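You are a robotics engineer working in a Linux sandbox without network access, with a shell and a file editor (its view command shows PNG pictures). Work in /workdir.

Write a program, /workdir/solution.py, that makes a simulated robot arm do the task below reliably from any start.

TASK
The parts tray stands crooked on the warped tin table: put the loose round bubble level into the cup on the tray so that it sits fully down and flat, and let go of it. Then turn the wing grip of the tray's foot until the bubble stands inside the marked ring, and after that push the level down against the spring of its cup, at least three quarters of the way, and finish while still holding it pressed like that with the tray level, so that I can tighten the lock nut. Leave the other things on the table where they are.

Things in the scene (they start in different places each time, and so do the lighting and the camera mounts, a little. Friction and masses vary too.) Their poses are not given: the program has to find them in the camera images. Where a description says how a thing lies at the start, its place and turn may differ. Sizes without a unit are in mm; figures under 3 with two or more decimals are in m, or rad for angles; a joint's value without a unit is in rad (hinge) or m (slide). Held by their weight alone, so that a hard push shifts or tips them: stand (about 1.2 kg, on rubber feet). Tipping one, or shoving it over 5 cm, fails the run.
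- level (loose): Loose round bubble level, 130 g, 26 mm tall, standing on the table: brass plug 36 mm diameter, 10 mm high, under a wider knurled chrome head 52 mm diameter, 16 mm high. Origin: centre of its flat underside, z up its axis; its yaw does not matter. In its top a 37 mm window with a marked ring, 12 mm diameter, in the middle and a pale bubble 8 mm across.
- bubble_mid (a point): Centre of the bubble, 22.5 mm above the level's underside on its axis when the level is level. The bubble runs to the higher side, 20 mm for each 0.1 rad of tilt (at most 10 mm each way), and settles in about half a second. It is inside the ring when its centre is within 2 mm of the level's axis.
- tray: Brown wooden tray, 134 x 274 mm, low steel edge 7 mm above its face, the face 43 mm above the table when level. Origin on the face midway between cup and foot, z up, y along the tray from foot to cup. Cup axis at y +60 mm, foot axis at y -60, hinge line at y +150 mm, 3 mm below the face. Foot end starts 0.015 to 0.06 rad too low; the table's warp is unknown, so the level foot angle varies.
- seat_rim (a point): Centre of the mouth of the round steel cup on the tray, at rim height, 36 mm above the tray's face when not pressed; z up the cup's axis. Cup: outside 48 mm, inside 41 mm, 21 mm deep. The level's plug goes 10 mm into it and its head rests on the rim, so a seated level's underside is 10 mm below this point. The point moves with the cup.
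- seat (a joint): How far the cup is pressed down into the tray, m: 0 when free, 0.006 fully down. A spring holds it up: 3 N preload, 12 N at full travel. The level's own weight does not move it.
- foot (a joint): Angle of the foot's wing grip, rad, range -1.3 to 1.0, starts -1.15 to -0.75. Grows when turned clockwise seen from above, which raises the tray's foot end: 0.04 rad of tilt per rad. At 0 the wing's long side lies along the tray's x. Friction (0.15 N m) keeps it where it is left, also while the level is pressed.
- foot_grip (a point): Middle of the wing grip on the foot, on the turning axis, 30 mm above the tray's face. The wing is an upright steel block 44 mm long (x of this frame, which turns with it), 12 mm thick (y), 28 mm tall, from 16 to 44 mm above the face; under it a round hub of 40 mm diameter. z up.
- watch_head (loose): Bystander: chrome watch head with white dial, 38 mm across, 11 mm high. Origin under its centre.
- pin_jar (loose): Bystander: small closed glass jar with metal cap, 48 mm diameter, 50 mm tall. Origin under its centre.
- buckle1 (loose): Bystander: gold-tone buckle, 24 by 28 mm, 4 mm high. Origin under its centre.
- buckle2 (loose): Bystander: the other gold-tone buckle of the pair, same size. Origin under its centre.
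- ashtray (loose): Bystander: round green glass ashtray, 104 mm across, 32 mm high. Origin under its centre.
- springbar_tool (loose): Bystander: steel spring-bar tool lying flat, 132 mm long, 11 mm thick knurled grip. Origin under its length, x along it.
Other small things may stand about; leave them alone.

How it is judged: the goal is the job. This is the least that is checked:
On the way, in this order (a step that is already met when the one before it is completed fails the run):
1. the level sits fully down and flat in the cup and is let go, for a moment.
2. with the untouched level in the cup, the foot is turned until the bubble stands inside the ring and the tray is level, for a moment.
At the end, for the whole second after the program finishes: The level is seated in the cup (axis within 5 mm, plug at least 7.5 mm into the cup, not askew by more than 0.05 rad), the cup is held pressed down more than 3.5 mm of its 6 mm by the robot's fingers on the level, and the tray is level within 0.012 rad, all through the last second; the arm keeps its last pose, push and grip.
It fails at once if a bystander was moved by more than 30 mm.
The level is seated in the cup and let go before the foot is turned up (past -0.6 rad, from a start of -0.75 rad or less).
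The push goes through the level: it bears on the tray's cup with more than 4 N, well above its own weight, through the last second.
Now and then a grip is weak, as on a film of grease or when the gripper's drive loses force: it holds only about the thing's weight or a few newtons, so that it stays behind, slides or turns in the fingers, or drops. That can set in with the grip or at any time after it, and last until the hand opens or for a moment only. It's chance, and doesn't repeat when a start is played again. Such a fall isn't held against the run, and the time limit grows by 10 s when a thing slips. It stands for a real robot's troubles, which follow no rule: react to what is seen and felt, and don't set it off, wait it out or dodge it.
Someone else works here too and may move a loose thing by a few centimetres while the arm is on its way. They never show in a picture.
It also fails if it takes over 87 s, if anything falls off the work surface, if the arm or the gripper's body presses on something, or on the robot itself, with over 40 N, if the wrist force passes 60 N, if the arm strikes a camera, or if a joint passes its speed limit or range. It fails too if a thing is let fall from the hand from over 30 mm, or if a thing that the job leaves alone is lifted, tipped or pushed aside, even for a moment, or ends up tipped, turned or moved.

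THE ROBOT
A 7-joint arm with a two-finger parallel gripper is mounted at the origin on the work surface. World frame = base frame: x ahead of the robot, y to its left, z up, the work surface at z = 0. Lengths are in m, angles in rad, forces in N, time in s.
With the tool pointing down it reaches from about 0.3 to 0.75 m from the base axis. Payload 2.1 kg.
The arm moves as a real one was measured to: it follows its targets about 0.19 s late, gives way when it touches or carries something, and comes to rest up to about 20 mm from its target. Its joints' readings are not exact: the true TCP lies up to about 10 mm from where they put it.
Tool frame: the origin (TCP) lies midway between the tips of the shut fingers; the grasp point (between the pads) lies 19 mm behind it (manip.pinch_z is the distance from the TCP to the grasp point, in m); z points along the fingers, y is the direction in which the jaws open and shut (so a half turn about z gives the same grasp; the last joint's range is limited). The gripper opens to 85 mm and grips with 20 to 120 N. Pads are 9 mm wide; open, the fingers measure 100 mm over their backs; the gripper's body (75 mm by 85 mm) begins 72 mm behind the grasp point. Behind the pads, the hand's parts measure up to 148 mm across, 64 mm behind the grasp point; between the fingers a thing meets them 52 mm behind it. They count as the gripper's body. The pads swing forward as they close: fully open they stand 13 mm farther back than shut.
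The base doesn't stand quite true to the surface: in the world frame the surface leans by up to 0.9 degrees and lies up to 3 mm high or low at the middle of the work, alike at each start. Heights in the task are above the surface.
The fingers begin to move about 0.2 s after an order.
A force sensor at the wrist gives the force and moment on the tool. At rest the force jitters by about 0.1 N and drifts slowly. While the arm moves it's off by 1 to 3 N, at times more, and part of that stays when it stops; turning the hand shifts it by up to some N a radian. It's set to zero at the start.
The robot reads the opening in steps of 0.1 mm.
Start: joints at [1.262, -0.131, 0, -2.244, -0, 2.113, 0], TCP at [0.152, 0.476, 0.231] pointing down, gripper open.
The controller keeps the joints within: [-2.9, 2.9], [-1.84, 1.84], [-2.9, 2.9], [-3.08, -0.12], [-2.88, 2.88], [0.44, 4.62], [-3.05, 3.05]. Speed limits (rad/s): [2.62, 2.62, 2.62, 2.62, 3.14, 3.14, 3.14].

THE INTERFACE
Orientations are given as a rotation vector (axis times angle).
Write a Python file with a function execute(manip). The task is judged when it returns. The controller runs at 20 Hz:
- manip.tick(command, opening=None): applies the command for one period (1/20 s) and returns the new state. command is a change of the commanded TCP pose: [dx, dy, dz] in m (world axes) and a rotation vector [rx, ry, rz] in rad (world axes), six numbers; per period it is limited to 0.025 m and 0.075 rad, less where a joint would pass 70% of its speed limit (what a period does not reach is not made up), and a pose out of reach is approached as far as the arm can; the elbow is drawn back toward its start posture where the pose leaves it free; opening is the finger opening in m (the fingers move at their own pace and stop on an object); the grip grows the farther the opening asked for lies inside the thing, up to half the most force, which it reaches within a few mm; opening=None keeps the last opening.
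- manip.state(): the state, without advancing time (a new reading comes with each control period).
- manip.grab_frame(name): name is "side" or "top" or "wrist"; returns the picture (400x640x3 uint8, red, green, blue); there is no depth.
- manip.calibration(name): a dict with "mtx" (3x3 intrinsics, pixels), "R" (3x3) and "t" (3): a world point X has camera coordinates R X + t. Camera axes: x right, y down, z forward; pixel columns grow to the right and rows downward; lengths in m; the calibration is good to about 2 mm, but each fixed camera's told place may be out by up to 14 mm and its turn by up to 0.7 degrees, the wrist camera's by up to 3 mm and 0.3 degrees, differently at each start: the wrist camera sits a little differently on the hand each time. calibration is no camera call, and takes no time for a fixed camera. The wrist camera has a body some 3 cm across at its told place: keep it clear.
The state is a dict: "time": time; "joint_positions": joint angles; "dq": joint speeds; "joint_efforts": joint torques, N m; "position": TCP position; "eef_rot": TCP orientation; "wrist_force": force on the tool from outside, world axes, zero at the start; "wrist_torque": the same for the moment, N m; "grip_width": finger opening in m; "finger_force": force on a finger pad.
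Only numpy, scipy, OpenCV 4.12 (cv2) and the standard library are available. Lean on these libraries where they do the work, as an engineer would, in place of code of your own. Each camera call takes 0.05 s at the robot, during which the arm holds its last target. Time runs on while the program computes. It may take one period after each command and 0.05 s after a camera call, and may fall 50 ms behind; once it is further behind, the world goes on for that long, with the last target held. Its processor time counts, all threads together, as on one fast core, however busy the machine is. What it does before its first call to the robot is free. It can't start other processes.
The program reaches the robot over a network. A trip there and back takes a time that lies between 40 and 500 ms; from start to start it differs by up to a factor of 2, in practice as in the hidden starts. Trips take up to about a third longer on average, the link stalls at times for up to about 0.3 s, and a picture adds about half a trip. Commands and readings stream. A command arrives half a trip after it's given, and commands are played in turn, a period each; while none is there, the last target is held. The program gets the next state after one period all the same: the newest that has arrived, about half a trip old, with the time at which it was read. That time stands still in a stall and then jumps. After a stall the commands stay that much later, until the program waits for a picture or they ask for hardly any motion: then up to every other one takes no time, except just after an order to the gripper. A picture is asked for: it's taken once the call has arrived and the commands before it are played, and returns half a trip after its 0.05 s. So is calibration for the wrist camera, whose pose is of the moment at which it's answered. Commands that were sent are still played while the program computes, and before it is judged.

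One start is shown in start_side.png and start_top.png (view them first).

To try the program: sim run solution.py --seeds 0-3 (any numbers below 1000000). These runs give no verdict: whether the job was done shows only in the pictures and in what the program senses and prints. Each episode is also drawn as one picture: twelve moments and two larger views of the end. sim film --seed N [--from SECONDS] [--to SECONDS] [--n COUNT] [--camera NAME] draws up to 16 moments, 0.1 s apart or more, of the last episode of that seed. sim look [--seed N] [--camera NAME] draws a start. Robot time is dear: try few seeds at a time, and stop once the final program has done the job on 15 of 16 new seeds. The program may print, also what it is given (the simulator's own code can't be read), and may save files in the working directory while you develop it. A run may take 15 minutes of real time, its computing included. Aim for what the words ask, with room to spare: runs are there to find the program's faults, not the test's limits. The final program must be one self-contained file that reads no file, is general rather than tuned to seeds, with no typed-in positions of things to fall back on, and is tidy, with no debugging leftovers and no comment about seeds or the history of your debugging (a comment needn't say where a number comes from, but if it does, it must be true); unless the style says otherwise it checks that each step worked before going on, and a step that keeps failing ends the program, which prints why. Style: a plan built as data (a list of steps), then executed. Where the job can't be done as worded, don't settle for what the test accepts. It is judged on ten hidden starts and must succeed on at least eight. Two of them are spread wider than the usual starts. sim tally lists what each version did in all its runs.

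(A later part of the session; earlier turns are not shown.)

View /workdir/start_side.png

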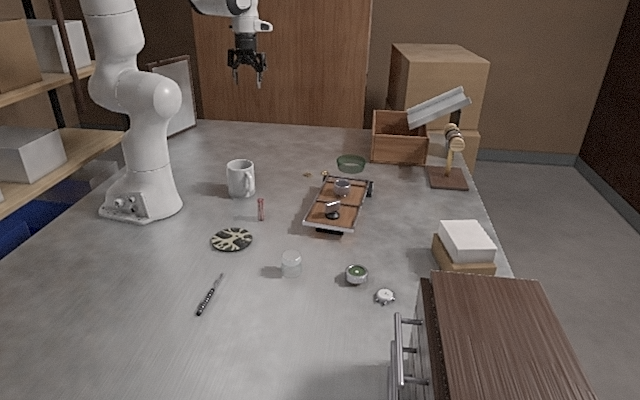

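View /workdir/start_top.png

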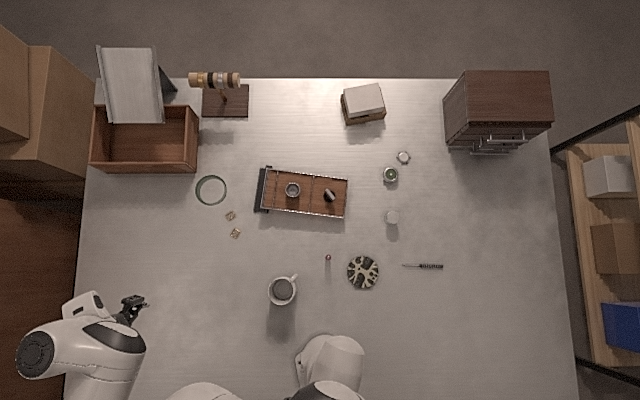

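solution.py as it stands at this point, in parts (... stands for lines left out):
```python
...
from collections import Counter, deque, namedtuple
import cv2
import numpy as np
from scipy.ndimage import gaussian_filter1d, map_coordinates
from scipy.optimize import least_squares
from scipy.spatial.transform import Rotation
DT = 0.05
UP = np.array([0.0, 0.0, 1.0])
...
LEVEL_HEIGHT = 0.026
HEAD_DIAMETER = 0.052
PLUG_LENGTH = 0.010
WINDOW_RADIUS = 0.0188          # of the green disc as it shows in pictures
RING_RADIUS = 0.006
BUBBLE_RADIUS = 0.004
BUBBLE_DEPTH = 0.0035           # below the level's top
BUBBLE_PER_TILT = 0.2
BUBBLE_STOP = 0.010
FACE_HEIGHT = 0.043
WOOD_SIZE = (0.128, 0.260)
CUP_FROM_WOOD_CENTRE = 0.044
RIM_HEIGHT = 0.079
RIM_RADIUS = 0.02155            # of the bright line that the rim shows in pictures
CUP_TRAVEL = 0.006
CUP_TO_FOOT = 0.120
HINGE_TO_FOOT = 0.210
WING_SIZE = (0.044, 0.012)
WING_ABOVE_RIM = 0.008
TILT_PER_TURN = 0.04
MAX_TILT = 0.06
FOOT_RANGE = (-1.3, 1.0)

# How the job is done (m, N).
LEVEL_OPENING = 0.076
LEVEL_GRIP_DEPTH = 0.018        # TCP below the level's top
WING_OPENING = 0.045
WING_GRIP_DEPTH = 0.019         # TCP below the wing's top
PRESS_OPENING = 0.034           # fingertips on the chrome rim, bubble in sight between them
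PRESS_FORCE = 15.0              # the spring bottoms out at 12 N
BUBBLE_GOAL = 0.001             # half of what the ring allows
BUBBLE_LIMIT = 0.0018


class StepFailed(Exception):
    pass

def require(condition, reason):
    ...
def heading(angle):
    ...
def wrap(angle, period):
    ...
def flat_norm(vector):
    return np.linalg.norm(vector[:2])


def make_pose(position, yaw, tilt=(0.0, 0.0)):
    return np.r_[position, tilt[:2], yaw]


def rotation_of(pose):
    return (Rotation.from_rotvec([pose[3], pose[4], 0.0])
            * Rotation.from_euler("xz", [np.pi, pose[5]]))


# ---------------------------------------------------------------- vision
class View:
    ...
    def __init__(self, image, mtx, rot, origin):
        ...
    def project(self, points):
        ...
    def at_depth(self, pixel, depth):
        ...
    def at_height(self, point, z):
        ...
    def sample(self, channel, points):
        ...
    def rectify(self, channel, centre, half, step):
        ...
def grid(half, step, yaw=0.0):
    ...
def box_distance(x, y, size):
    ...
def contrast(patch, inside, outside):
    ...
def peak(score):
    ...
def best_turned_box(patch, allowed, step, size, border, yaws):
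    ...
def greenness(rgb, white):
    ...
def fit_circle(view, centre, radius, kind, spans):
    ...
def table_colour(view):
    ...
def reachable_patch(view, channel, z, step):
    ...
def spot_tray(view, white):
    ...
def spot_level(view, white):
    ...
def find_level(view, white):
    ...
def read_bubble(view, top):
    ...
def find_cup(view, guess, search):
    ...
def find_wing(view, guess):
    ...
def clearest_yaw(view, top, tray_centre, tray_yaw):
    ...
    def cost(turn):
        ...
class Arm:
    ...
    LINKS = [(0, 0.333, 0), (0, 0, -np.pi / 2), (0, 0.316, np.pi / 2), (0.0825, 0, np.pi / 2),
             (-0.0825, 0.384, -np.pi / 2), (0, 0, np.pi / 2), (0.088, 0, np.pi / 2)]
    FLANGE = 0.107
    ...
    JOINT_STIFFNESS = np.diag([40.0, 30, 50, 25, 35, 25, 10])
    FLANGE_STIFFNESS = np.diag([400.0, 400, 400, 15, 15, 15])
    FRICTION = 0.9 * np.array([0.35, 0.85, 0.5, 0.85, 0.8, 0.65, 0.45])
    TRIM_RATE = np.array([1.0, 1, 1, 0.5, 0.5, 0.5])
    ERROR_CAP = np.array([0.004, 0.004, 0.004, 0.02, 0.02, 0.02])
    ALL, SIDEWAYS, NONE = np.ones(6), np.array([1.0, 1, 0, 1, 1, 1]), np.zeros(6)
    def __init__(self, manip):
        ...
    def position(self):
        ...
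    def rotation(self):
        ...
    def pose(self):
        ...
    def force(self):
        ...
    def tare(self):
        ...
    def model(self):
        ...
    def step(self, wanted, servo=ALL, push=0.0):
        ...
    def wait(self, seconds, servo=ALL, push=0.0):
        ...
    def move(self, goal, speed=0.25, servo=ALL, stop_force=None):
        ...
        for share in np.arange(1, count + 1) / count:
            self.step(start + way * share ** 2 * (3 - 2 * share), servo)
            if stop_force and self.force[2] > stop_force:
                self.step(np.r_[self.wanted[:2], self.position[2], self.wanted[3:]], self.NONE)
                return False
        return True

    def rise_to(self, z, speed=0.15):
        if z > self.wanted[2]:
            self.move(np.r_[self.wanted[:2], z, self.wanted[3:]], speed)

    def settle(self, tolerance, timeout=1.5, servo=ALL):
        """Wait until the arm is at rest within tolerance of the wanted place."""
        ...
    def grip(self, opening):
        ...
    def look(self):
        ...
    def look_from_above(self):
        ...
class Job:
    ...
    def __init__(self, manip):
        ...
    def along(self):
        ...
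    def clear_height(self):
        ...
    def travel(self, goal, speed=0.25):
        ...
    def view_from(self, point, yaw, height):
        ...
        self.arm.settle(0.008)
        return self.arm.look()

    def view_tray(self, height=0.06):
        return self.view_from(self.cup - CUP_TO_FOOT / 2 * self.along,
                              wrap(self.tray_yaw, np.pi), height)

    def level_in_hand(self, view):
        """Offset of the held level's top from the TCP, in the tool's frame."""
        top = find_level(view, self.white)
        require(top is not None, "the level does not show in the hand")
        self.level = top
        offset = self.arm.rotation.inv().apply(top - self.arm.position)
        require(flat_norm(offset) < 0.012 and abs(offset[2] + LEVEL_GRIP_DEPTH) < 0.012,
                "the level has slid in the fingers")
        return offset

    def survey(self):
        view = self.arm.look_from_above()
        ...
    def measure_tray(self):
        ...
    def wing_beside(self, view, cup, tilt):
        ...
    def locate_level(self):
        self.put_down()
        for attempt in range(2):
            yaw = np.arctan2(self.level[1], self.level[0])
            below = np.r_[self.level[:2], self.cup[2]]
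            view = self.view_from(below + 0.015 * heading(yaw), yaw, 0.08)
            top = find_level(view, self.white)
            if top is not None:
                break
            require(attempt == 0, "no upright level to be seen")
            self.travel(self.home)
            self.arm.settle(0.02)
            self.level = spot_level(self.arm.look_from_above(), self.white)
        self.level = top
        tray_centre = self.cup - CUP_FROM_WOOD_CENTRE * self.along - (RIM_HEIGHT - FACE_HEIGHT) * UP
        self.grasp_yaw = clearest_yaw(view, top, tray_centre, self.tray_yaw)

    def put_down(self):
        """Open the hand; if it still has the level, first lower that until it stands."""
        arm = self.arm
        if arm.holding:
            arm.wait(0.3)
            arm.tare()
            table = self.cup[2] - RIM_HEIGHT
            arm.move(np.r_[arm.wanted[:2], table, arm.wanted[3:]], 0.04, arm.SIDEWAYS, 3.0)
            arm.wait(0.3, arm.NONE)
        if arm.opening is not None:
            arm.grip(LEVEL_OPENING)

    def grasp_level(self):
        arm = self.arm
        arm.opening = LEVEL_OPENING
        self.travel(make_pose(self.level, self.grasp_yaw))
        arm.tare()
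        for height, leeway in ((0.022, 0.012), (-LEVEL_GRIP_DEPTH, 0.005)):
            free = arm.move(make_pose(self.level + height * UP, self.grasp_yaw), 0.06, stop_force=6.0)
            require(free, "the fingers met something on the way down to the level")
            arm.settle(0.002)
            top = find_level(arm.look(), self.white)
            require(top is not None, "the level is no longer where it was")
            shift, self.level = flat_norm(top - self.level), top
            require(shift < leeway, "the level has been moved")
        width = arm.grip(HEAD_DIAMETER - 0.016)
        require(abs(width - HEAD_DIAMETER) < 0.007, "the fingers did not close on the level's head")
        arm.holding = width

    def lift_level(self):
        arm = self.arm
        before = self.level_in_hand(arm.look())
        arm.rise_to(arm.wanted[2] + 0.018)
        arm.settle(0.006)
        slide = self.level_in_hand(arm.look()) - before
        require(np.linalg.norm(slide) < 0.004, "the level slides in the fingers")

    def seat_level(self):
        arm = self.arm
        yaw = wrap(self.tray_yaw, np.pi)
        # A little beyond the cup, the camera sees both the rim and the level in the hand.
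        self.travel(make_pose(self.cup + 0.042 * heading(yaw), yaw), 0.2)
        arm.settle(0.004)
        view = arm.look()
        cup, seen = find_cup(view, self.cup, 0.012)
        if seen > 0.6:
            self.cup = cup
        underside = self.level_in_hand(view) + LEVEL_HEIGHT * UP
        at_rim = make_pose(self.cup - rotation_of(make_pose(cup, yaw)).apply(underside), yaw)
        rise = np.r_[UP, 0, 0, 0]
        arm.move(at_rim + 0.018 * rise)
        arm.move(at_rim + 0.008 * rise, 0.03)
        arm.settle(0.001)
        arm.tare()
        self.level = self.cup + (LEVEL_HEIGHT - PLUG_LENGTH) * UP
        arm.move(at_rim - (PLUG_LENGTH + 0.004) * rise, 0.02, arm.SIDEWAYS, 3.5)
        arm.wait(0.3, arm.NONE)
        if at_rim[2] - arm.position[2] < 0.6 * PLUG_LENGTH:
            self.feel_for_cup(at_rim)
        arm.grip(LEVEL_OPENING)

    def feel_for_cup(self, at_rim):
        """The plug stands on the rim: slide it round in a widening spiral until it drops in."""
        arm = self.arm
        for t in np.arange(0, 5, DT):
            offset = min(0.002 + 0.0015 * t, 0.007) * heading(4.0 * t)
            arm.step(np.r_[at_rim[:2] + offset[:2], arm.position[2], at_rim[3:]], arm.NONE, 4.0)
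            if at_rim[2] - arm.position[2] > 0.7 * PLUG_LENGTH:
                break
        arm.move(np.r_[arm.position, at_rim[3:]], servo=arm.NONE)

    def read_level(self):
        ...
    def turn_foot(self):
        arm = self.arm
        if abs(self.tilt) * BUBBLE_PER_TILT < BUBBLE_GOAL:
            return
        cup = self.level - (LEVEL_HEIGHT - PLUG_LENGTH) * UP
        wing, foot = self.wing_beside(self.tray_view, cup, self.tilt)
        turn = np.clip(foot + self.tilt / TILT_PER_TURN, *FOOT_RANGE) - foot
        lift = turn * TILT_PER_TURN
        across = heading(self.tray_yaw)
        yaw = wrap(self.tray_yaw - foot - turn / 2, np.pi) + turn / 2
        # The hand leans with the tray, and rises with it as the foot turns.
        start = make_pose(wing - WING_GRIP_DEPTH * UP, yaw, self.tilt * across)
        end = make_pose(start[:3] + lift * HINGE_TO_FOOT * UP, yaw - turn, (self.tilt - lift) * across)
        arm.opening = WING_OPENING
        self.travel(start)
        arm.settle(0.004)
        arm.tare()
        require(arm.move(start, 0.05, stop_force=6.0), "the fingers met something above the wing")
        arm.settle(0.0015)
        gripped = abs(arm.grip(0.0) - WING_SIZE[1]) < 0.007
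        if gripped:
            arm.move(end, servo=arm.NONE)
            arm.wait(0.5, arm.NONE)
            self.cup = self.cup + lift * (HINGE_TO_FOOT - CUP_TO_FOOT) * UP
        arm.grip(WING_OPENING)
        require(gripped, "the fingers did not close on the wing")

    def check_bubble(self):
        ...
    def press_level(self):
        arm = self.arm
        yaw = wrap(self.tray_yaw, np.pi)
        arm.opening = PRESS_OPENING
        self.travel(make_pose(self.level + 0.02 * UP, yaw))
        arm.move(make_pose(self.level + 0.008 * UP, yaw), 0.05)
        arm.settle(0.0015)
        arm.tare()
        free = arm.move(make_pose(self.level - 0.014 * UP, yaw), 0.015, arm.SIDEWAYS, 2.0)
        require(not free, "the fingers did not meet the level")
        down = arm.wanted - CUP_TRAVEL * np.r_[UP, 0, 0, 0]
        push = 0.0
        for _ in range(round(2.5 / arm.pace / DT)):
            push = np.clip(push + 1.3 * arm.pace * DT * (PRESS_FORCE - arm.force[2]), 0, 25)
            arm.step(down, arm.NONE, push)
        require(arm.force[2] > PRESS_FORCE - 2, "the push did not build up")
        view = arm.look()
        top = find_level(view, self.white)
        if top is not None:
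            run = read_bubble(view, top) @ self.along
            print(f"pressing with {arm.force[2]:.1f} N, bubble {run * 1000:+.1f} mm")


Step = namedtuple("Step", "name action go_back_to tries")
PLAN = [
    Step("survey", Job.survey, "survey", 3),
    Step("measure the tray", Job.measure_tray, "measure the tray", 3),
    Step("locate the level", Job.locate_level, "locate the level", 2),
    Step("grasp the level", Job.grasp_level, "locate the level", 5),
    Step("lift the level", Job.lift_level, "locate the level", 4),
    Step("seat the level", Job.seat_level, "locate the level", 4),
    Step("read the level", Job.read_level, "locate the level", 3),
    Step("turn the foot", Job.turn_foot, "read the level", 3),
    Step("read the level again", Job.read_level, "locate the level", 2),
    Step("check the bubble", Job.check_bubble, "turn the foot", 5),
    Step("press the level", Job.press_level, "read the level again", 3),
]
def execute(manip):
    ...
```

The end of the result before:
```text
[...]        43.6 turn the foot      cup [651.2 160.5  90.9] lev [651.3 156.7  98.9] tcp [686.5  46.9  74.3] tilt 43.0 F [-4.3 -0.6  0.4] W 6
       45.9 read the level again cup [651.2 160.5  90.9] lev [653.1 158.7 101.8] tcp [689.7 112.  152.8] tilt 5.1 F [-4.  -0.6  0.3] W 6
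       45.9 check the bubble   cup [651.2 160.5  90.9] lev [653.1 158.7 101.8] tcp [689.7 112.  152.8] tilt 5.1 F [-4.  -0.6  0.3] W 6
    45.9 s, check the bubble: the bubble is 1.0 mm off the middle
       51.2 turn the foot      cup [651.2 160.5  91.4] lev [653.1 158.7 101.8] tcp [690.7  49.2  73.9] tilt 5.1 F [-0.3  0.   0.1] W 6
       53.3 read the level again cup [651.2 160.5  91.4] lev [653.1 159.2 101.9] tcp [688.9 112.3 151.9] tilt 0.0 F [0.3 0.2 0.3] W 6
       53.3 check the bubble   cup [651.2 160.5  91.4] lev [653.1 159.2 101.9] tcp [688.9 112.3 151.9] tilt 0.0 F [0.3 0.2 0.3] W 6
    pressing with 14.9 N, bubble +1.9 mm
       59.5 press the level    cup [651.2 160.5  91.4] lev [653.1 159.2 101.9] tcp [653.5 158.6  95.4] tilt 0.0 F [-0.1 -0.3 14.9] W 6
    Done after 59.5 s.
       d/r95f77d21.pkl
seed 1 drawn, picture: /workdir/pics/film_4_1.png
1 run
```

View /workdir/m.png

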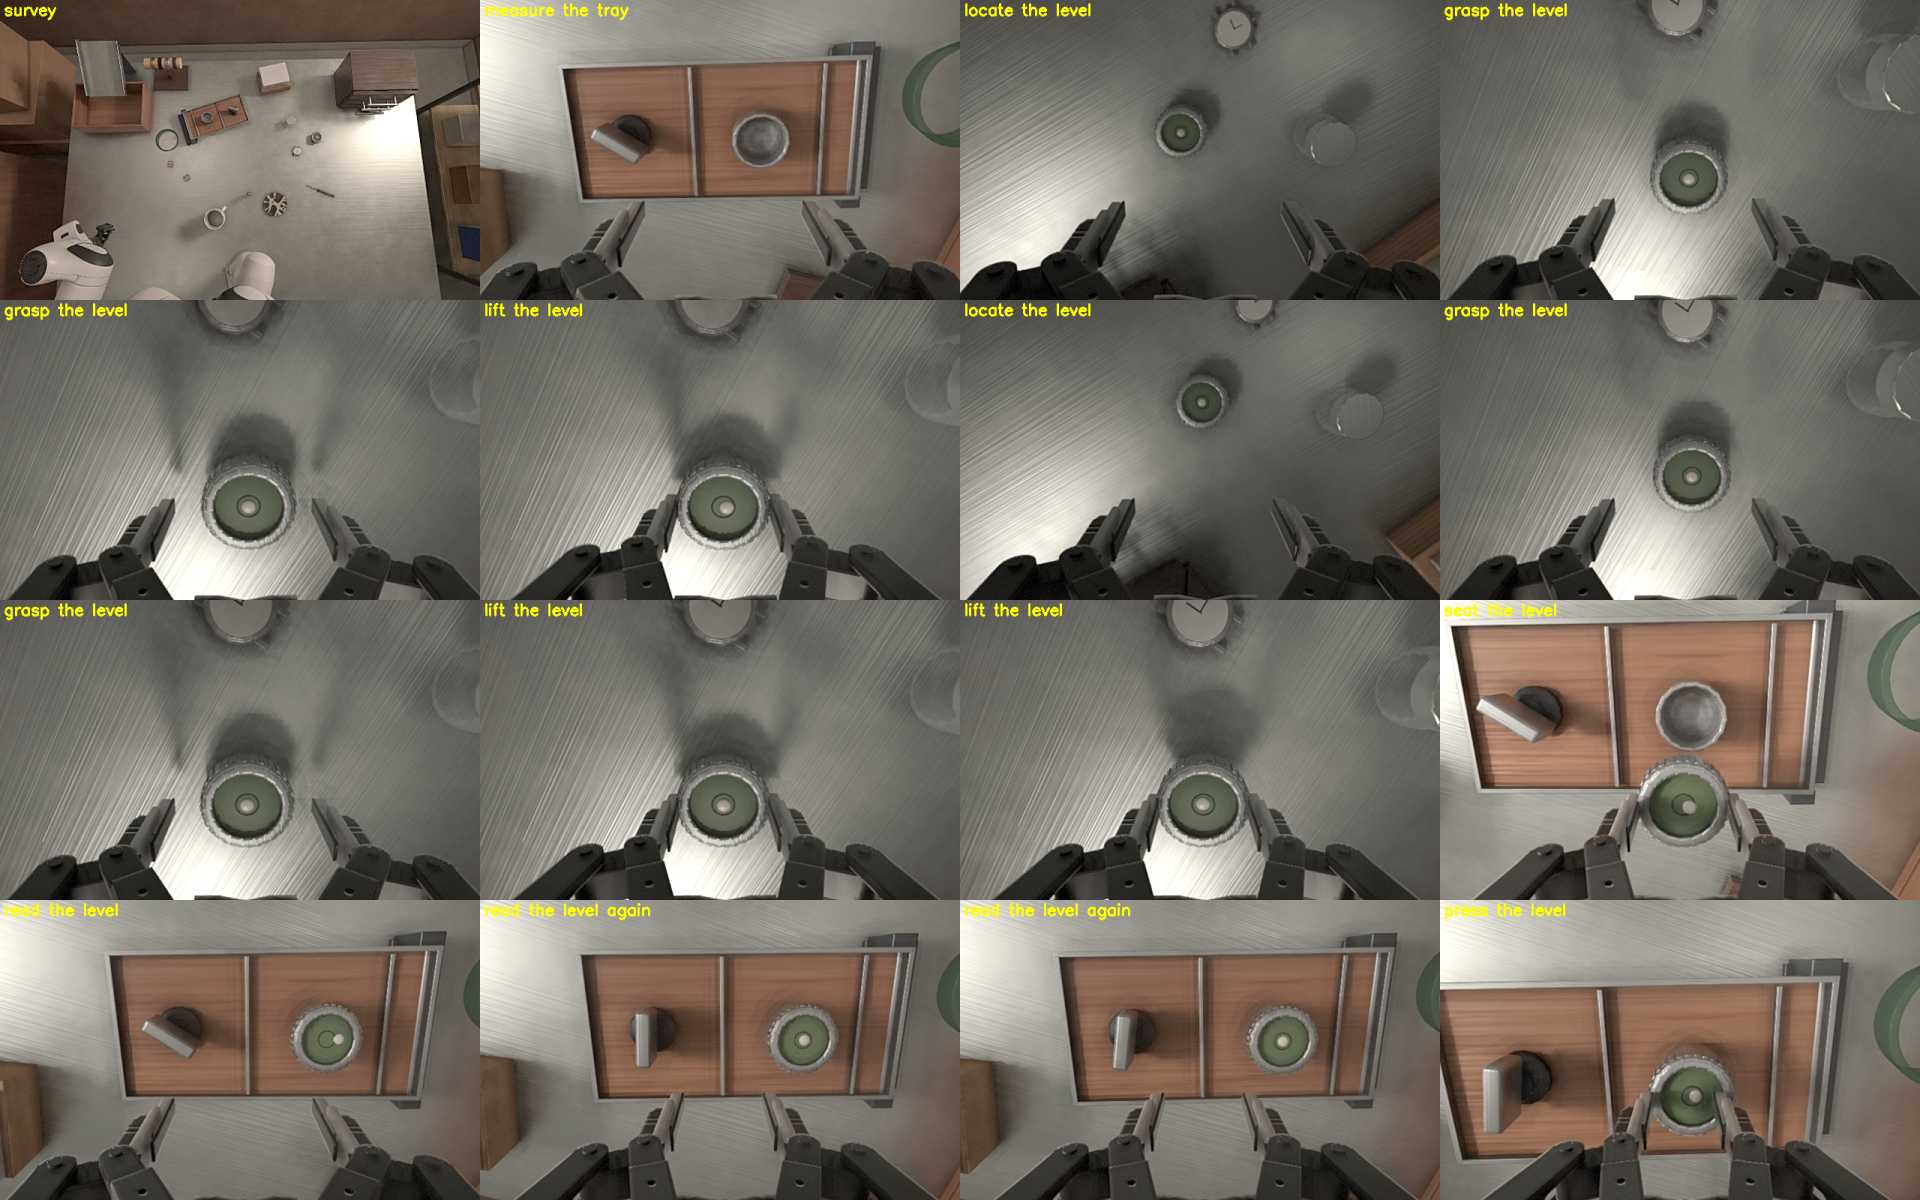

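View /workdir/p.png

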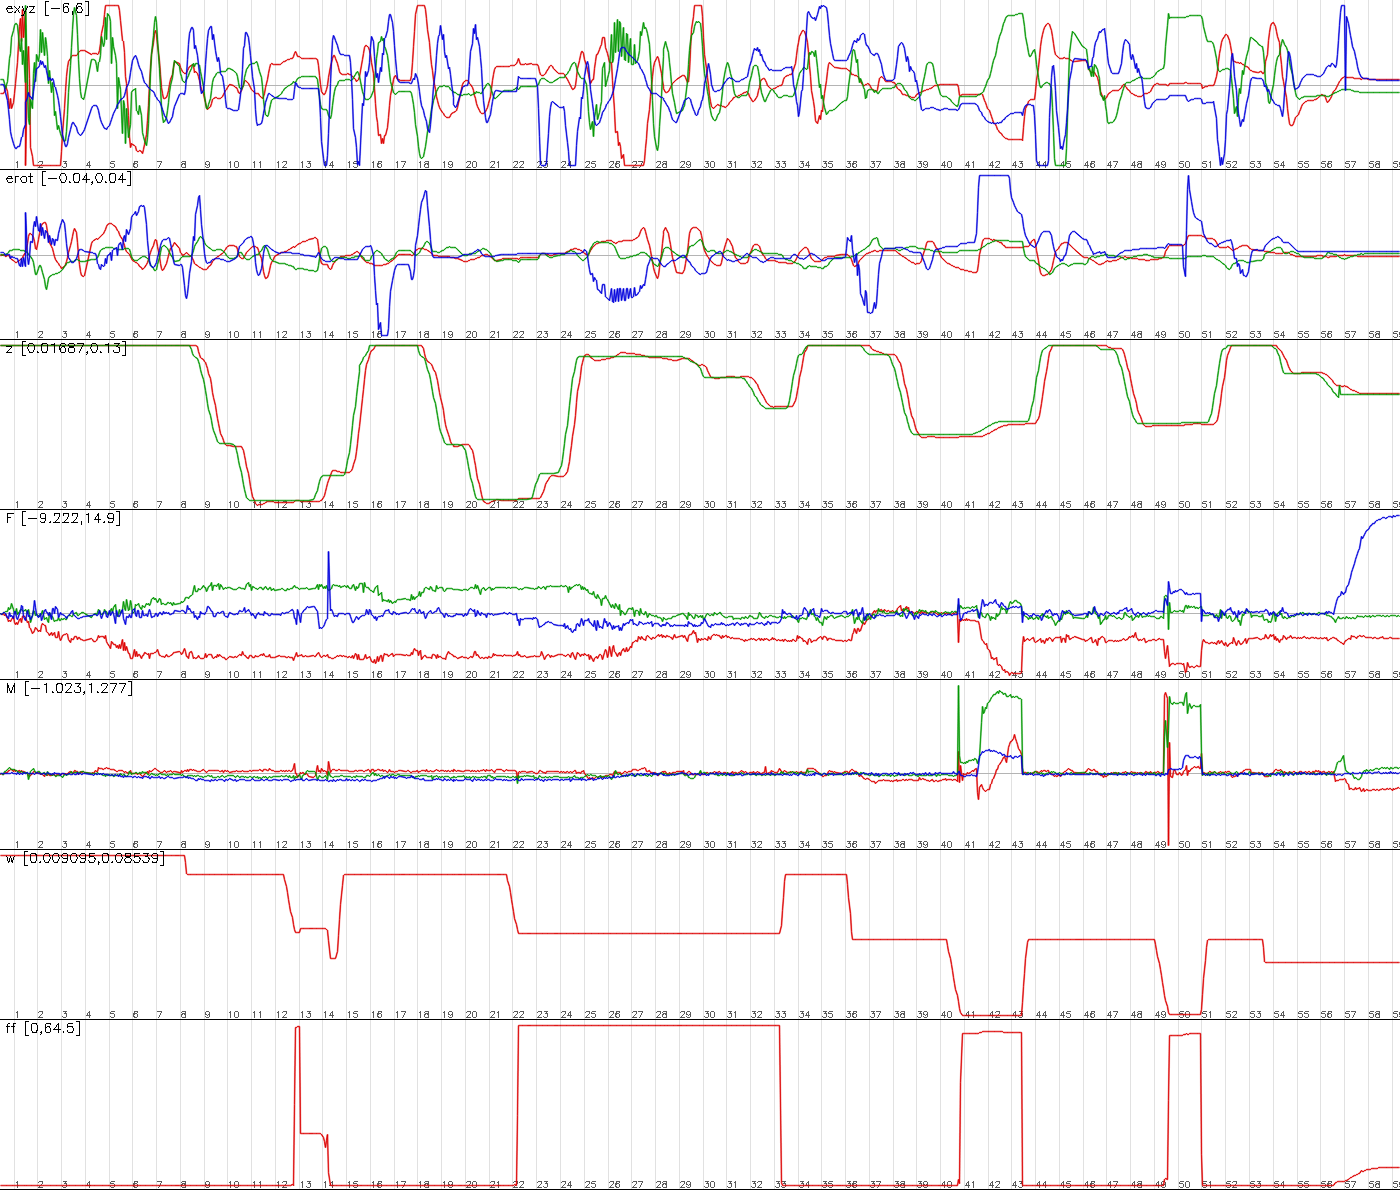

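```bash
cd /workdir; cat > a8.py <<'E'
from solution import *
import pickle,sys
np.set_printoptions(precision=2,suppress=True,linewidth=170)
log,shots=pickle.load(open(sys.argv[1],'rb'));ims=[];ims2=[]
w=table_colour(View(*shots[0][2]));ty=float(sys.argv[2])
for n,i,a in shots:
    if n[:4] not in('read','pres'):continue
    v=View(*a);t=find_level(v,w);b=read_bubble(v,t);c=t-.016*UP
    ring=fit_circle(v,t-.0035*UP,.006,'dark',(.001,.0006))
    g,y=find_wing(v,c-.12*heading(np.pi/2+ty)+(.008-.12*(b@heading(ty+np.pi/2))/.2)*UP);print(n,t*1000,b*1000,g*1000,y,flat_norm(c-g),(v.at_height(ring[0],t[2]-.0035)-t)*1000,ring[1])
    p,_=v.rectify(v.rgb,g,.03,.00015);p=np.clip(p,0,255).astype(np.uint8)[...,::-1].copy()
    P=np.array([200+(a*22*heading(y)+b*6*heading(y+np.pi/2))[1::-1]/.15 for a,b in((1,1),(1,-1),(-1,-1),(-1,1))]);cv2.polylines(p,[P.astype(np.int32)],True,(0,0,255));ims.append(p)
    p,_=v.rectify(v.rgb,t-.0035*UP,.03,.00015);ims2.append(np.clip(p*1.3,0,255).astype(np.uint8)[...,::-1].copy())
cv2.imwrite('m.png',np.vstack([np.hstack(ims),np.hstack(ims2)]))
for x in log[-75::3]: print(x[3]['time'].__round__(2),x[2][:3]*1000,x[2][3:5]*100,x[3]['wrist_force'],x[3]['wrist_torque'],round(x[4],1),x[3]['grip_width'])
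E
python3 a8.py d/r95f77d21.pkl 0.31
```

View /workdir/m.png

View /workdir/pics/film_4_1.png

```text
read the level [651.31 156.72  98.87] [-2.6  8.2  0. ] [687.91  43.94  85.71] 1.3 0.1185723825974714 [ 0.29  0.61 -3.5 ] 0.9722222222222222
read the level again [653.06 158.69 101.75] [-0.2  1.   0. ] [690.66  45.91  93.15] 0.23500000000000001 0.11888491909232039 [ 0.29  0.65 -3.5 ] 1.0
read the level again [653.1  159.21 101.92] [0. 0. 0.] [690.2   46.43  93.92] 0.13 0.1187277008587901 [ 0.25  0.65 -3.5 ] 1.0
press the level [653.09 161.12  95.55] [-0.6  1.8  0. ] [695.7   44.34  86.41] 0.13 0.12430983299164224 [ 0.31  0.36 -3.5 ] 1.0
55.59 [651.92 158.35 110.72] [-0.05 -0.15] [-3.6  -0.05 -0.03] [0.01 0.01 0.01] 0.0 0.034026
55.74 [651.99 158.37 110.67] [-0.05 -0.15] [-3.69  0.03  0.08] [ 0.01  0.   -0.01] 0.0 0.034026
55.9 [652.19 158.42 110.56] [-0.05 -0.16] [-3.7   0.18 -0.23] [0.04 0.   0.01] 0.0 0.034026
56.05 [652.36 158.46 110.36] [-0.05 -0.16] [-3.65 -0.02  0.07] [ 0.01 -0.01 -0.01] 0.0 0.034026
56.19 [652.14 158.41 109.46] [-0.07 -0.03] [-3.74  0.23  0.27] [ 0.   -0.01  0.  ] 0.0 0.034026
56.34 [651.89 158.36 107.56] [-0.11  0.12] [-3.96 -0.23  0.31] [ 0.03 -0.   -0.  ] 0.0 0.034026
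56.49 [652.43 158.52 104.79] [-0.08  0.06] [-3.5  -0.74  0.09] [ 0.03 -0.   -0.  ] 0.0 0.034026
56.65 [652.92 158.67 101.57] [-0.06  0.02] [-3.77 -0.88  1.82] [-0.1   0.12 -0.02] 0.0 0.034026
56.79 [653.34 158.78 101.18] [-0.03 -0.1 ] [-4.19 -0.77  2.62] [-0.08  0.17 -0.02] 0.0 0.034026
56.95 [653.69 158.87 101.01] [-0.  -0.2] [-4.66 -0.63  2.92] [-0.08  0.27 -0.01] 2.4 0.034026
57.1 [653.7  158.88 100.31] [-0.01 -0.16] [-4.05 -0.41  3.93] [-0.12  0.03  0.  ] 4.7 0.034026
57.24 [653.65 158.86  98.87] [-0.02 -0.1 ] [-3.85 -0.66  5.5 ] [-0.21  0.01 -0.01] 6.9 0.034026
57.4 [653.61 158.73  97.62] [-0.04 -0.04] [-3.44 -0.7   7.55] [-0.23 -0.06  0.01] 8.8 0.034026
57.55 [653.57 158.7   96.54] [-0.05  0.02] [-3.46 -0.28  9.05] [-0.21 -0.08  0.01] 10.3 0.034026
57.7 [653.55 158.68  95.68] [-0.06  0.05] [-3.43 -0.4  11.68] [-0.26 -0.04  0.01] 11.5 0.034026
57.84 [653.56 158.67  95.65] [-0.06  0.05] [-3.43 -0.43 11.94] [-0.25  0.04  0.  ] 12.4 0.034026
57.99 [653.54 158.67  95.6 ] [-0.06  0.06] [-3.62 -0.34 12.71] [-0.24  0.03  0.02] 13.0 0.034026
58.14 [653.53 158.66  95.55] [-0.06  0.07] [-3.58 -0.47 13.35] [-0.24  0.05  0.01] 13.4 0.034026
58.3 [653.52 158.65  95.52] [-0.06  0.07] [-3.51 -0.37 13.99] [-0.24  0.08  0.02] 13.8 0.034026
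58.44 [653.51 158.65  95.5 ] [-0.06  0.07] [-3.68 -0.28 14.16] [-0.25  0.07  0.03] 14.0 0.034026
58.59 [653.51 158.64  95.49] [-0.06  0.07] [-3.49 -0.25 14.53] [-0.21  0.08  0.  ] 14.2 0.034026
58.74 [653.51 158.64  95.48] [-0.07  0.08] [-3.68 -0.36 14.43] [-0.22  0.08  0.01] 14.3 0.034026
58.89 [653.5  158.64  95.47] [-0.07  0.08] [-3.51 -0.34 14.65] [-0.21  0.07  0.01] 14.4 0.034026
59.04 [653.5  158.63  95.46] [-0.07  0.08] [-3.72 -0.3  14.76] [-0.2   0.08  0.01] 14.4 0.034026
59.19 [653.5  158.64  95.45] [-0.07  0.08] [-3.78 -0.4  14.84] [-0.21  0.09 -0.  ] 14.5 0.034026
```

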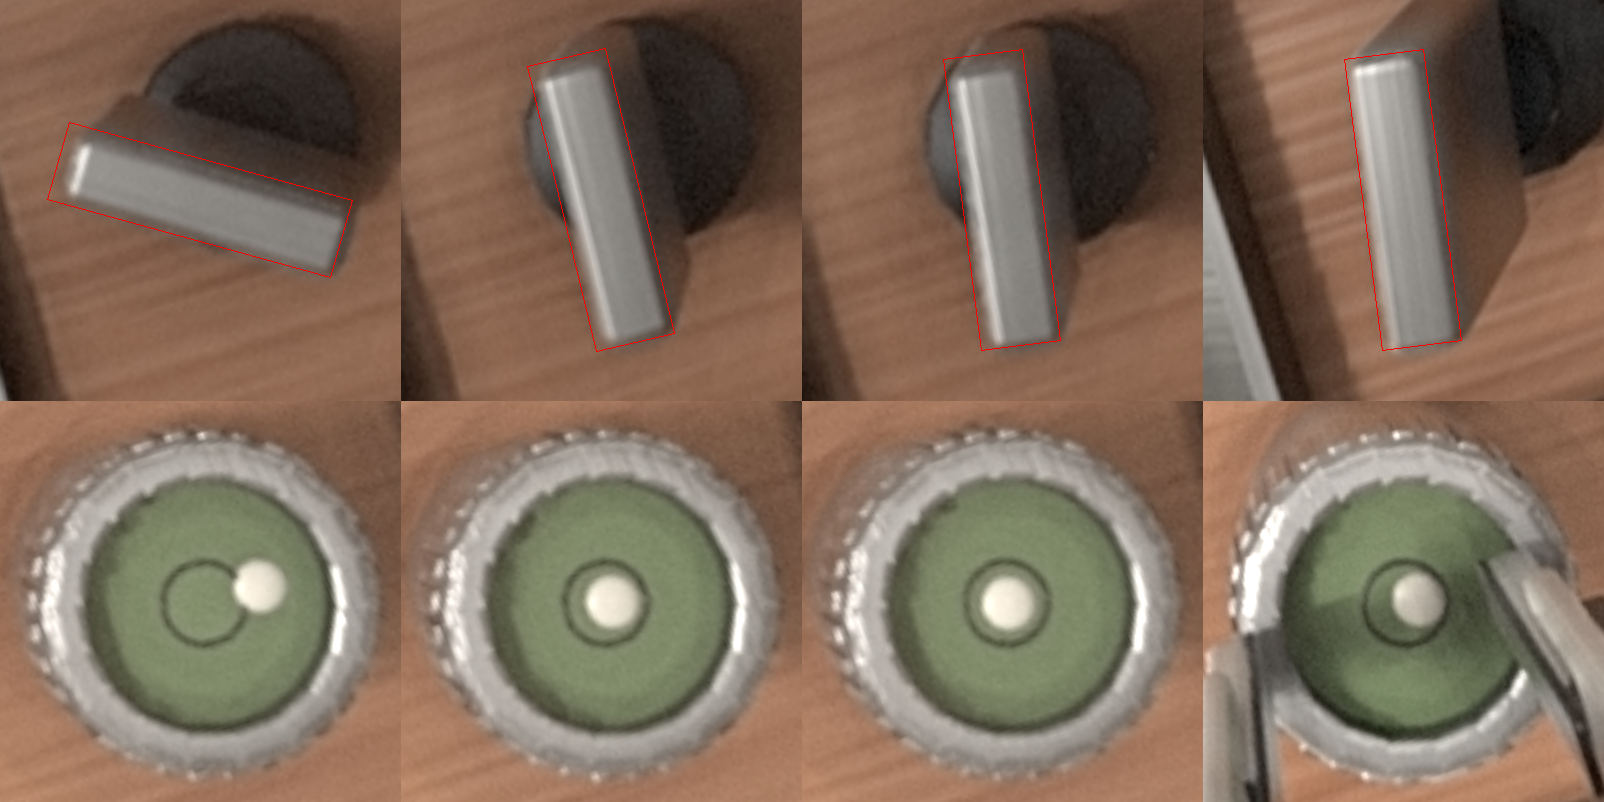

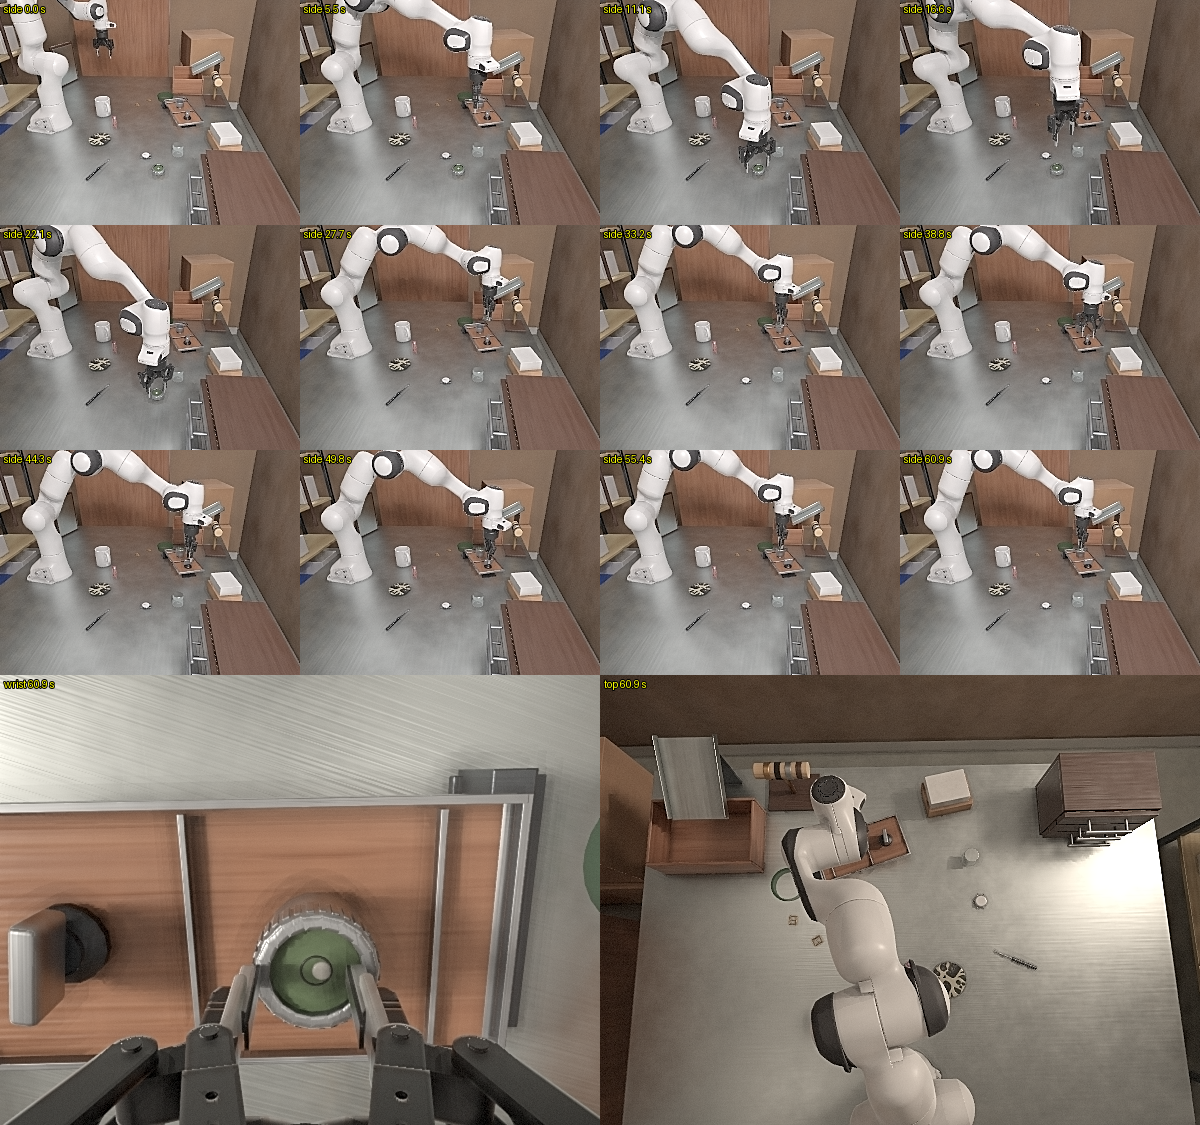

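```bash
cd /workdir; cat > a9.py <<'E'
from solution import *
import pickle,sys,glob,os
from scipy.optimize import brentq
np.set_printoptions(precision=1,suppress=True,linewidth=170)
for f in sorted(glob.glob('d/r*.pkl'),key=os.path.getmtime):
    log,shots=pickle.load(open(f,'rb'));v=View(*shots[0][2]);w=table_colour(v);c,ty=spot_tray(v,w);al=heading(ty+np.pi/2);c=np.r_[c[:2],.079]+.044*al;out=[]
    try:
      for n,i,a in shots:
        v=View(*a)
        if n[:4] in('meas','seat'):
            c,s=find_cup(v,c,.04);g,y=find_wing(v,c-.12*al+.0035*UP)
            z=brentq(lambda z:flat_norm(v.at_height(c,z)-v.at_height(g,z+.0035))-.12,0,.2);out.append((c[2],z))
        elif n[:4] in('read','chec'): t=find_level(v,w)[2]-.016;break
        elif n[:4]=='loca': l=find_level(v,w)[2]+.0496
      print(f,'size/baseline',((np.array(out)-t)*1000).ravel(),'table %.1f'%((l-t)*1000))
    except Exception as e: print(f,repr(e))
E
python3 a9.py
```

```text
d/r5737e137.pkl size/baseline [ 2.1 -1.5  1.3  0.1] table 0.7
d/r95f77d21.pkl size/baseline [2.9 2.4 4.2 3. ] table 4.4
```

```bash
cd /workdir; python3 - <<'E'
s=open('solution.py').read()
def R(a,b):
    global s
    assert s.count(a)==1,(s.count(a),a); s=s.replace(a,b)
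R("RIM_RADIUS = 0.02155 ","RIM_RADIUS = 0.0218  ")
R("PRESS_OPENING = 0.034","PRESS_OPENING = 0.032")
R("PRESS_FORCE = 15.0","PRESS_FORCE = 14.0")
R('''    def level_in_hand(self, view):
        """Offset of the held level's top from the TCP, in the tool's frame."""
        top = find_level(view, self.white)
        require(top is not None, "the level does not show in the hand")
        self.level = top
        offset = self.arm.rotation.inv().apply(top - self.arm.position)
        require(flat_norm(offset) < 0.012 and abs(offset[2] + LEVEL_GRIP_DEPTH) < 0.012,
                "the level has slid in the fingers")
''','''    def level_in_hand(self, view):
        """Offset of the held level's top from the TCP, in the tool's frame."""
        top = find_level(view, self.white)
        require(top is not None, "the level does not show in the hand")
        offset = self.arm.rotation.inv().apply(top - self.arm.position)
        require(flat_norm(offset) < 0.015 and offset[2] < 0.0, "the level is not in the hand")
''')
a=s.index("    def put_down");b=s.index("    def grasp_level")
s=s[:a]+'''    def let_go(self):
        """Open the hand; if it still has the level, first stand that back where it was."""
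        arm = self.arm
        if arm.holding:
            place = make_pose(self.level - LEVEL_GRIP_DEPTH * UP, self.grasp_yaw)
            if flat_norm(place - arm.wanted) > 0.01:
                self.travel(place, 0.2)
            arm.wait(0.3)
            arm.tare()
            arm.move(raised(place, -0.004), 0.04, arm.SIDEWAYS, 3.5)
            arm.wait(0.3, arm.NONE)
        arm.grip(LEVEL_OPENING)

'''+s[b:]
R("        self.put_down()\n","        self.let_go()\n")
R("        arm.opening = LEVEL_OPENING\n        self.travel(make_pose(self.level, self.grasp_yaw))","        self.travel(make_pose(self.level, self.grasp_yaw))")
R('''def rotation_of(pose):''','''def raised(pose, height):
    return pose + [0, 0, height, 0, 0, 0]


def rotation_of(pose):''')
R('''        before = self.level_in_hand(arm.look())
        arm.rise_to(arm.wanted[2] + 0.018)
        arm.settle(0.006)
        slide = self.level_in_hand(arm.look()) - before
        require(np.linalg.norm(slide) < 0.004, "the level slides in the fingers")
''','''        before = self.level_in_hand(arm.look())
        arm.rise_to(arm.wanted[2] + 0.018)
        arm.settle(0.006)
        after = self.level_in_hand(arm.look())
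        require(np.linalg.norm(after - before) < 0.004, "the level slides in the fingers")
        require(arm.state["finger_force"] > FIRM_GRIP, "the grip has gone weak")
        # The fingers centre the level, so what is seen of it to one side is the camera's error.
        arm.camera_place[1] -= after[1]
''')
R("BUBBLE_GOAL =","FIRM_GRIP = 40.0\nBUBBLE_GOAL =")
a=s.index("        rise = np.r_[UP");b=s.index("    def feel_for_cup")
s=s[:a]+'''        arm.move(raised(at_rim, 0.018))
        arm.move(raised(at_rim, 0.008), 0.03)
        arm.settle(0.001)
        arm.tare()
        arm.move(raised(at_rim, -PLUG_LENGTH - 0.012), 0.02, arm.SIDEWAYS, 3.0)
        arm.wait(0.3, arm.NONE)
        if at_rim[2] - arm.position[2] < 0.55 * PLUG_LENGTH:
            self.feel_for_cup(at_rim)
        arm.grip(LEVEL_OPENING)
        self.level = self.cup + (LEVEL_HEIGHT - PLUG_LENGTH) * UP

'''+s[b:]
R('''        start = make_pose(wing - WING_GRIP_DEPTH * UP, yaw, self.tilt * across)
        end = make_pose(start[:3] + lift * HINGE_TO_FOOT * UP, yaw - turn, (self.tilt - lift) * across)
        arm.opening = WING_OPENING
        self.travel(start)
        arm.settle(0.004)
        arm.tare()
''','''        lean = self.tilt * across
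        arm.opening = WING_OPENING
        self.travel(make_pose(wing, yaw, lean))
        arm.settle(0.004)
        wing, wing_yaw = find_wing(arm.look(), wing)
        start = make_pose(wing - WING_GRIP_DEPTH * UP, yaw + wrap(wing_yaw - yaw, np.pi), lean)
        arm.tare()
''')
R('''            arm.move(end, servo=arm.NONE)
            arm.wait(0.5, arm.NONE)
''','''            arm.twist(make_pose(lift * HINGE_TO_FOOT * UP, -turn, -lift * across))
''')
R('''    def rise_to(''','''    def twist(self, change):
        """Change height and orientation, giving way sideways to the axis of the thing held."""
        start = self.wanted
        count = int(np.ceil(max(abs(change[5]) / 0.8, 0.4) / DT))
        for share in np.minimum(np.arange(1, count + self.recent.maxlen + 4) / count, 1):
            wanted = start + change * share ** 2 * (3 - 2 * share)
            wanted[:2] = self.wanted[:2] + 0.2 * (self.position - self.wanted[:3])[:2]
            self.step(wanted, self.NONE)

    def rise_to(''')
R('''        self.travel(make_pose(self.level + 0.02 * UP, yaw))
        arm.move(make_pose(self.level + 0.008 * UP, yaw), 0.05)
''','''        self.travel(make_pose(self.level + 0.025 * UP, yaw))
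        arm.settle(0.003)
        top = find_level(arm.look(), self.white)
        require(top is not None and flat_norm(top - self.level) < 0.01, "the level does not show")
        self.level = top
        arm.move(make_pose(self.level + 0.008 * UP, yaw), 0.05)
''')
R("arm.wanted - CUP_TRAVEL * np.r_[UP, 0, 0, 0]","raised(arm.wanted, -CUP_TRAVEL)")
open('solution.py','w').write(s)
E
cat solution.py wrap.txt > dev.py; sim run dev.py --seeds 2-4 | cut -c1-175; python3 a9.py
```

```text
seed 2: ran (50.98 s, 0.37 s of it while the program computed)
  peaks (forces smoothed over 0.04 s; joint_speed as a share of its limit): {'wrist_N': 13.87, 'joint_speed': 0.42}; upsets: ['level was moved 19 mm at 5.4 s']
  printed:
        0.0 survey             cup [528.9  21.8  79. ] lev [ 659. -285.   26.] tcp [151.8 476.  229.2] tilt None F [0. 0. 0.] W 6
        3.8 measure the tray   cup [517.3  10.4  82.5] lev [ 659. -285.   26.] tcp [530.6 -40.9 166. ] tilt None F [-1.7 -1.   0.4] W 6
        7.1 locate the level   cup [517.3  10.4  82.5] lev [ 665.4 -297.9   33.5] tcp [ 692.9 -300.5  160.2] tilt None F [-1.7 -0.7  0. ] W 6
       12.5 grasp the level    cup [517.3  10.4  82.5] lev [ 665.2 -296.9   36.1] tcp [ 667.2 -297.6   18.4] tilt None F [ 0.5  0.1 -0.9] W 6
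       13.7 lift the level     cup [517.3  10.4  82.5] lev [ 665.2 -296.9   36.1] tcp [ 666.4 -298.    34.1] tilt None F [ 0.2 -0.  -1.4] W 6
       21.9 seat the level     cup [517.6  12.3  82.1] lev [517.6  12.3  98.1] tcp [519.6  12.   81.4] tilt None F [-0.  -0.5  1.6] W 6
       23.8 read the level     cup [517.6  12.3  82.1] lev [518.1  10.1  97.1] tcp [520.6 -53.3 144.3] tilt 40.7 F [-0.1 -0.8  1.7] W 6
       31.0 turn the foot      cup [517.6  12.3  85.7] lev [518.1  10.1  97.1] tcp [477.9 -99.3  73.5] tilt 40.7 F [-2.4  0.4  1.4] W 6
       33.9 read the level again cup [517.6  12.3  85.7] lev [519.   11.7  98.5] tcp [520.  -49.9 146. ] tilt 6.5 F [-1.4  0.1  0.5] W 6
       33.9 check the bubble   cup [517.6  12.3  85.7] lev [519.   11.7  98.5] tcp [520.  -49.9 146. ] tilt 6.5 F [-1.4  0.1  0.5] W 6
    33.9 s, check the bubble: the bubble is 1.3 mm off the middle
       40.4 turn the foot      cup [517.6  12.3  86.3] lev [519.   11.7  98.5] tcp [ 484.  -102.4   72. ] tilt 6.5 F [-0.4  0.  -0. ] W 6
       42.9 read the level again cup [517.6  12.3  86.3] lev [519.1  12.   99.3] tcp [520.3 -49.2 146.6] tilt -0.7 F [ 0.3 -0.2  0.5] W 6
       42.9 check the bubble   cup [517.6  12.3  86.3] lev [519.1  12.   99.3] tcp [520.3 -49.2 146.6] tilt -0.7 F [ 0.3 -0.2  0.5] W 6
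    pressing with 14.0 N, bubble +1.4 mm
       49.6 press the level    cup [517.6  12.3  86.3] lev [518.7  13.2 100.8] tcp [518.9  12.6  95.7] tilt -0.7 F [ 0.3  0.2 14. ] W 6
    Done after 49.6 s.
       d/r6937b8a3.pkl
seed 3: ran (49.83 s, 0.38 s of it while the program computed)
  peaks (forces smoothed over 0.04 s; joint_speed as a share of its limit): {'wrist_N': 13.96, 'joint_speed': 0.43}; upsets: ['level was moved 25 mm at 5.0 s']
  printed:
        0.0 survey             cup [526.5 163.9  79. ] lev [ 530. -300.   26.] tcp [151.8 476.  229.2] tilt None F [0. 0. 0.] W 6
        3.5 measure the tray   cup [532.2 165.7  84. ] lev [ 530. -300.   26.] tcp [552.7 107.6 165.8] tilt None F [ 0.2 -1.8 -0.5] W 6
        7.2 locate the level   cup [532.2 165.7  84. ] lev [ 518.4 -270.8   36.3] tcp [ 561.7 -318.2  162.3] tilt None F [-0.5 -2.2 -0.5] W 6
       13.0 grasp the level    cup [532.2 165.7  84. ] lev [ 517.9 -269.9   37.3] tcp [ 519.  -271.4   19.6] tilt None F [ 0.2  0.7 -2. ] W 6
       14.2 lift the level     cup [532.2 165.7  84. ] lev [ 517.9 -269.9   37.3] tcp [ 519.  -270.8   35.8] tilt None F [ 0.1  0.8 -1.5] W 6
       22.6 seat the level     cup [532.6 169.9  81.9] lev [532.6 169.9  97.9] tcp [534.2 169.9  83.2] tilt None F [0.  0.1 1.6] W 6
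       24.4 read the level     cup [532.6 169.9  81.9] lev [533.2 167.1  99.6] tcp [558.4 109.3 143.7] tilt 44.9 F [ 0.1 -0.2  1.5] W 6
       31.6 turn the foot      cup [532.6 169.9  85.9] lev [533.2 167.1  99.6] tcp [536.4  52.6  76.3] tilt 44.9 F [ 0.1 -0.8  0.5] W 6
       33.9 read the level again cup [532.6 169.9  85.9] lev [534.5 170.9 101.7] tcp [556.1 112.6 146.2] tilt 5.8 F [-0.  -0.8 -0.1] W 6
       33.9 check the bubble   cup [532.6 169.9  85.9] lev [534.5 170.9 101.7] tcp [556.1 112.6 146.2] tilt 5.8 F [-0.  -0.8 -0.1] W 6
    33.9 s, check the bubble: the bubble is 1.2 mm off the middle
       39.7 turn the foot      cup [532.6 169.9  86.4] lev [534.5 170.9 101.7] tcp [534.1  53.8  74.9] tilt 5.8 F [0.1 0.1 0.4] W 6
       42.0 read the level again cup [532.6 169.9  86.4] lev [534.5 171.1 102.1] tcp [555.6 112.6 146.4] tilt -0.2 F [ 0.   0.2 -0.3] W 6
       42.0 check the bubble   cup [532.6 169.9  86.4] lev [534.5 171.1 102.1] tcp [555.6 112.6 146.4] tilt -0.2 F [ 0.   0.2 -0.3] W 6
    pressing with 13.8 N, bubble +1.2 mm
       48.4 press the level    cup [532.6 169.9  86.4] lev [533.8 172.4 104. ] tcp [534.  171.8  94.9] tilt -0.2 F [ 0.2 -0.3 13.8] W 6
    Done after 48.4 s.
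       d/r0ab9d163.pkl
seed 4: ran (57.95 s, 0.38 s of it while the program computed)
  peaks (forces smoothed over 0.04 s; joint_speed as a share of its limit): {'wrist_N': 13.82, 'joint_speed': 0.4}
  printed:
        0.0 survey             cup [683.9  21.8  79. ] lev [ 560. -312.   26.] tcp [151.8 476.  229.2] tilt None F [0. 0. 0.] W 6
        4.8 measure the tray   cup [694.2  14.4  82.7] lev [ 560. -312.   26.] tcp [686.6 -40.7 167.2] tilt None F [ 1.2  4.2 -0.1] W 6
        7.9 locate the level   cup [694.2  14.4  82.7] lev [ 574.4 -322.7   35.9] tcp [ 591.8 -328.5  162.2] tilt None F [ 1.8  4.9 -0.3] W 6
       13.1 grasp the level    cup [694.2  14.4  82.7] lev [ 575.3 -318.9   37.5] tcp [ 577.2 -320.    19.6] tilt None F [ 0.  -0.3 -0.6] W 6
       14.4 lift the level     cup [694.2  14.4  82.7] lev [ 575.3 -318.9   37.5] tcp [ 576.7 -319.7   35.5] tilt None F [ 0.2 -0.4 -1.2] W 6
      SPIRAL 2.9825883432110927
      -> [ 0.3 -1.8  3.1]
       28.1 seat the level     cup [694.6  15.2  80.8] lev [694.6  15.2  96.8] tcp [698.   15.5  85.8] tilt None F [-0.3 -0.2  1.8] W 6
       30.0 read the level     cup [694.6  15.2  80.8] lev [694.4  13.2  99.4] tcp [696.8 -50.8 144.9] tilt 46.1 F [-0.2 -0.5  1.2] W 6
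       38.3 turn the foot      cup [694.6  15.2  85. ] lev [694.4  13.2  99.4] tcp [656.9 -95.8  76.6] tilt 46.1 F [-2.5  4.   3.3] W 6
       41.1 read the level again cup [694.6  15.2  85. ] lev [695.7  14.7 101.7] tcp [697.6 -46.3 145.1] tilt 5.6 F [1.7 2.4 0.3] W 6
       41.1 check the bubble   cup [694.6  15.2  85. ] lev [695.7  14.7 101.7] tcp [697.6 -46.3 145.1] tilt 5.6 F [1.7 2.4 0.3] W 6
    41.1 s, check the bubble: the bubble is 1.1 mm off the middle
       47.5 turn the foot      cup [694.6  15.2  85.5] lev [695.7  14.7 101.7] tcp [658.5 -96.7  75.2] tilt 5.6 F [-0.3 -0.1  0. ] W 6
       49.9 read the level again cup [694.6  15.2  85.5] lev [695.9  14.7 102. ] tcp [696.5 -47.  145.3] tilt 1.5 F [-0.1 -0.1 -0. ] W 6
       49.9 check the bubble   cup [694.6  15.2  85.5] lev [695.9  14.7 102. ] tcp [696.5 -47.  145.3] tilt 1.5 F [-0.1 -0.1 -0. ] W 6
    pressing with 13.8 N, bubble +1.3 mm
       56.6 press the level    cup [694.6  15.2  85.5] lev [695.2  16.7 104.5] tcp [694.8  16.3  97.2] tilt 1.5 F [-0.6  0.6 13.8] W 6
    Done after 56.6 s.
       d/r2122a4d8.pkl
seed 2 drawn, picture: /workdir/pics/film_7_2.png
seed 3 drawn, picture: /workdir/pics/film_7_3.png
seed 4 drawn, picture: /workdir/pics/film_7_4.png
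3 run
d/r5737e137.pkl size/baseline [-0.9 -1.1 -1.   0.6] table 0.7
d/r95f77d21.pkl size/baseline [-0.1  1.7  1.1  3.3] table 4.4
d/r0ab9d163.pkl size/baseline [ 0.4 -2.2 -1.7 -1.2] table 2.3
d/r6937b8a3.pkl size/baseline [ 1.4 -1.9  1.   0.5] table 2.0
d/r2122a4d8.pkl size/baseline [-0.7 -3.4 -2.6 -3.1] table 2.1
```

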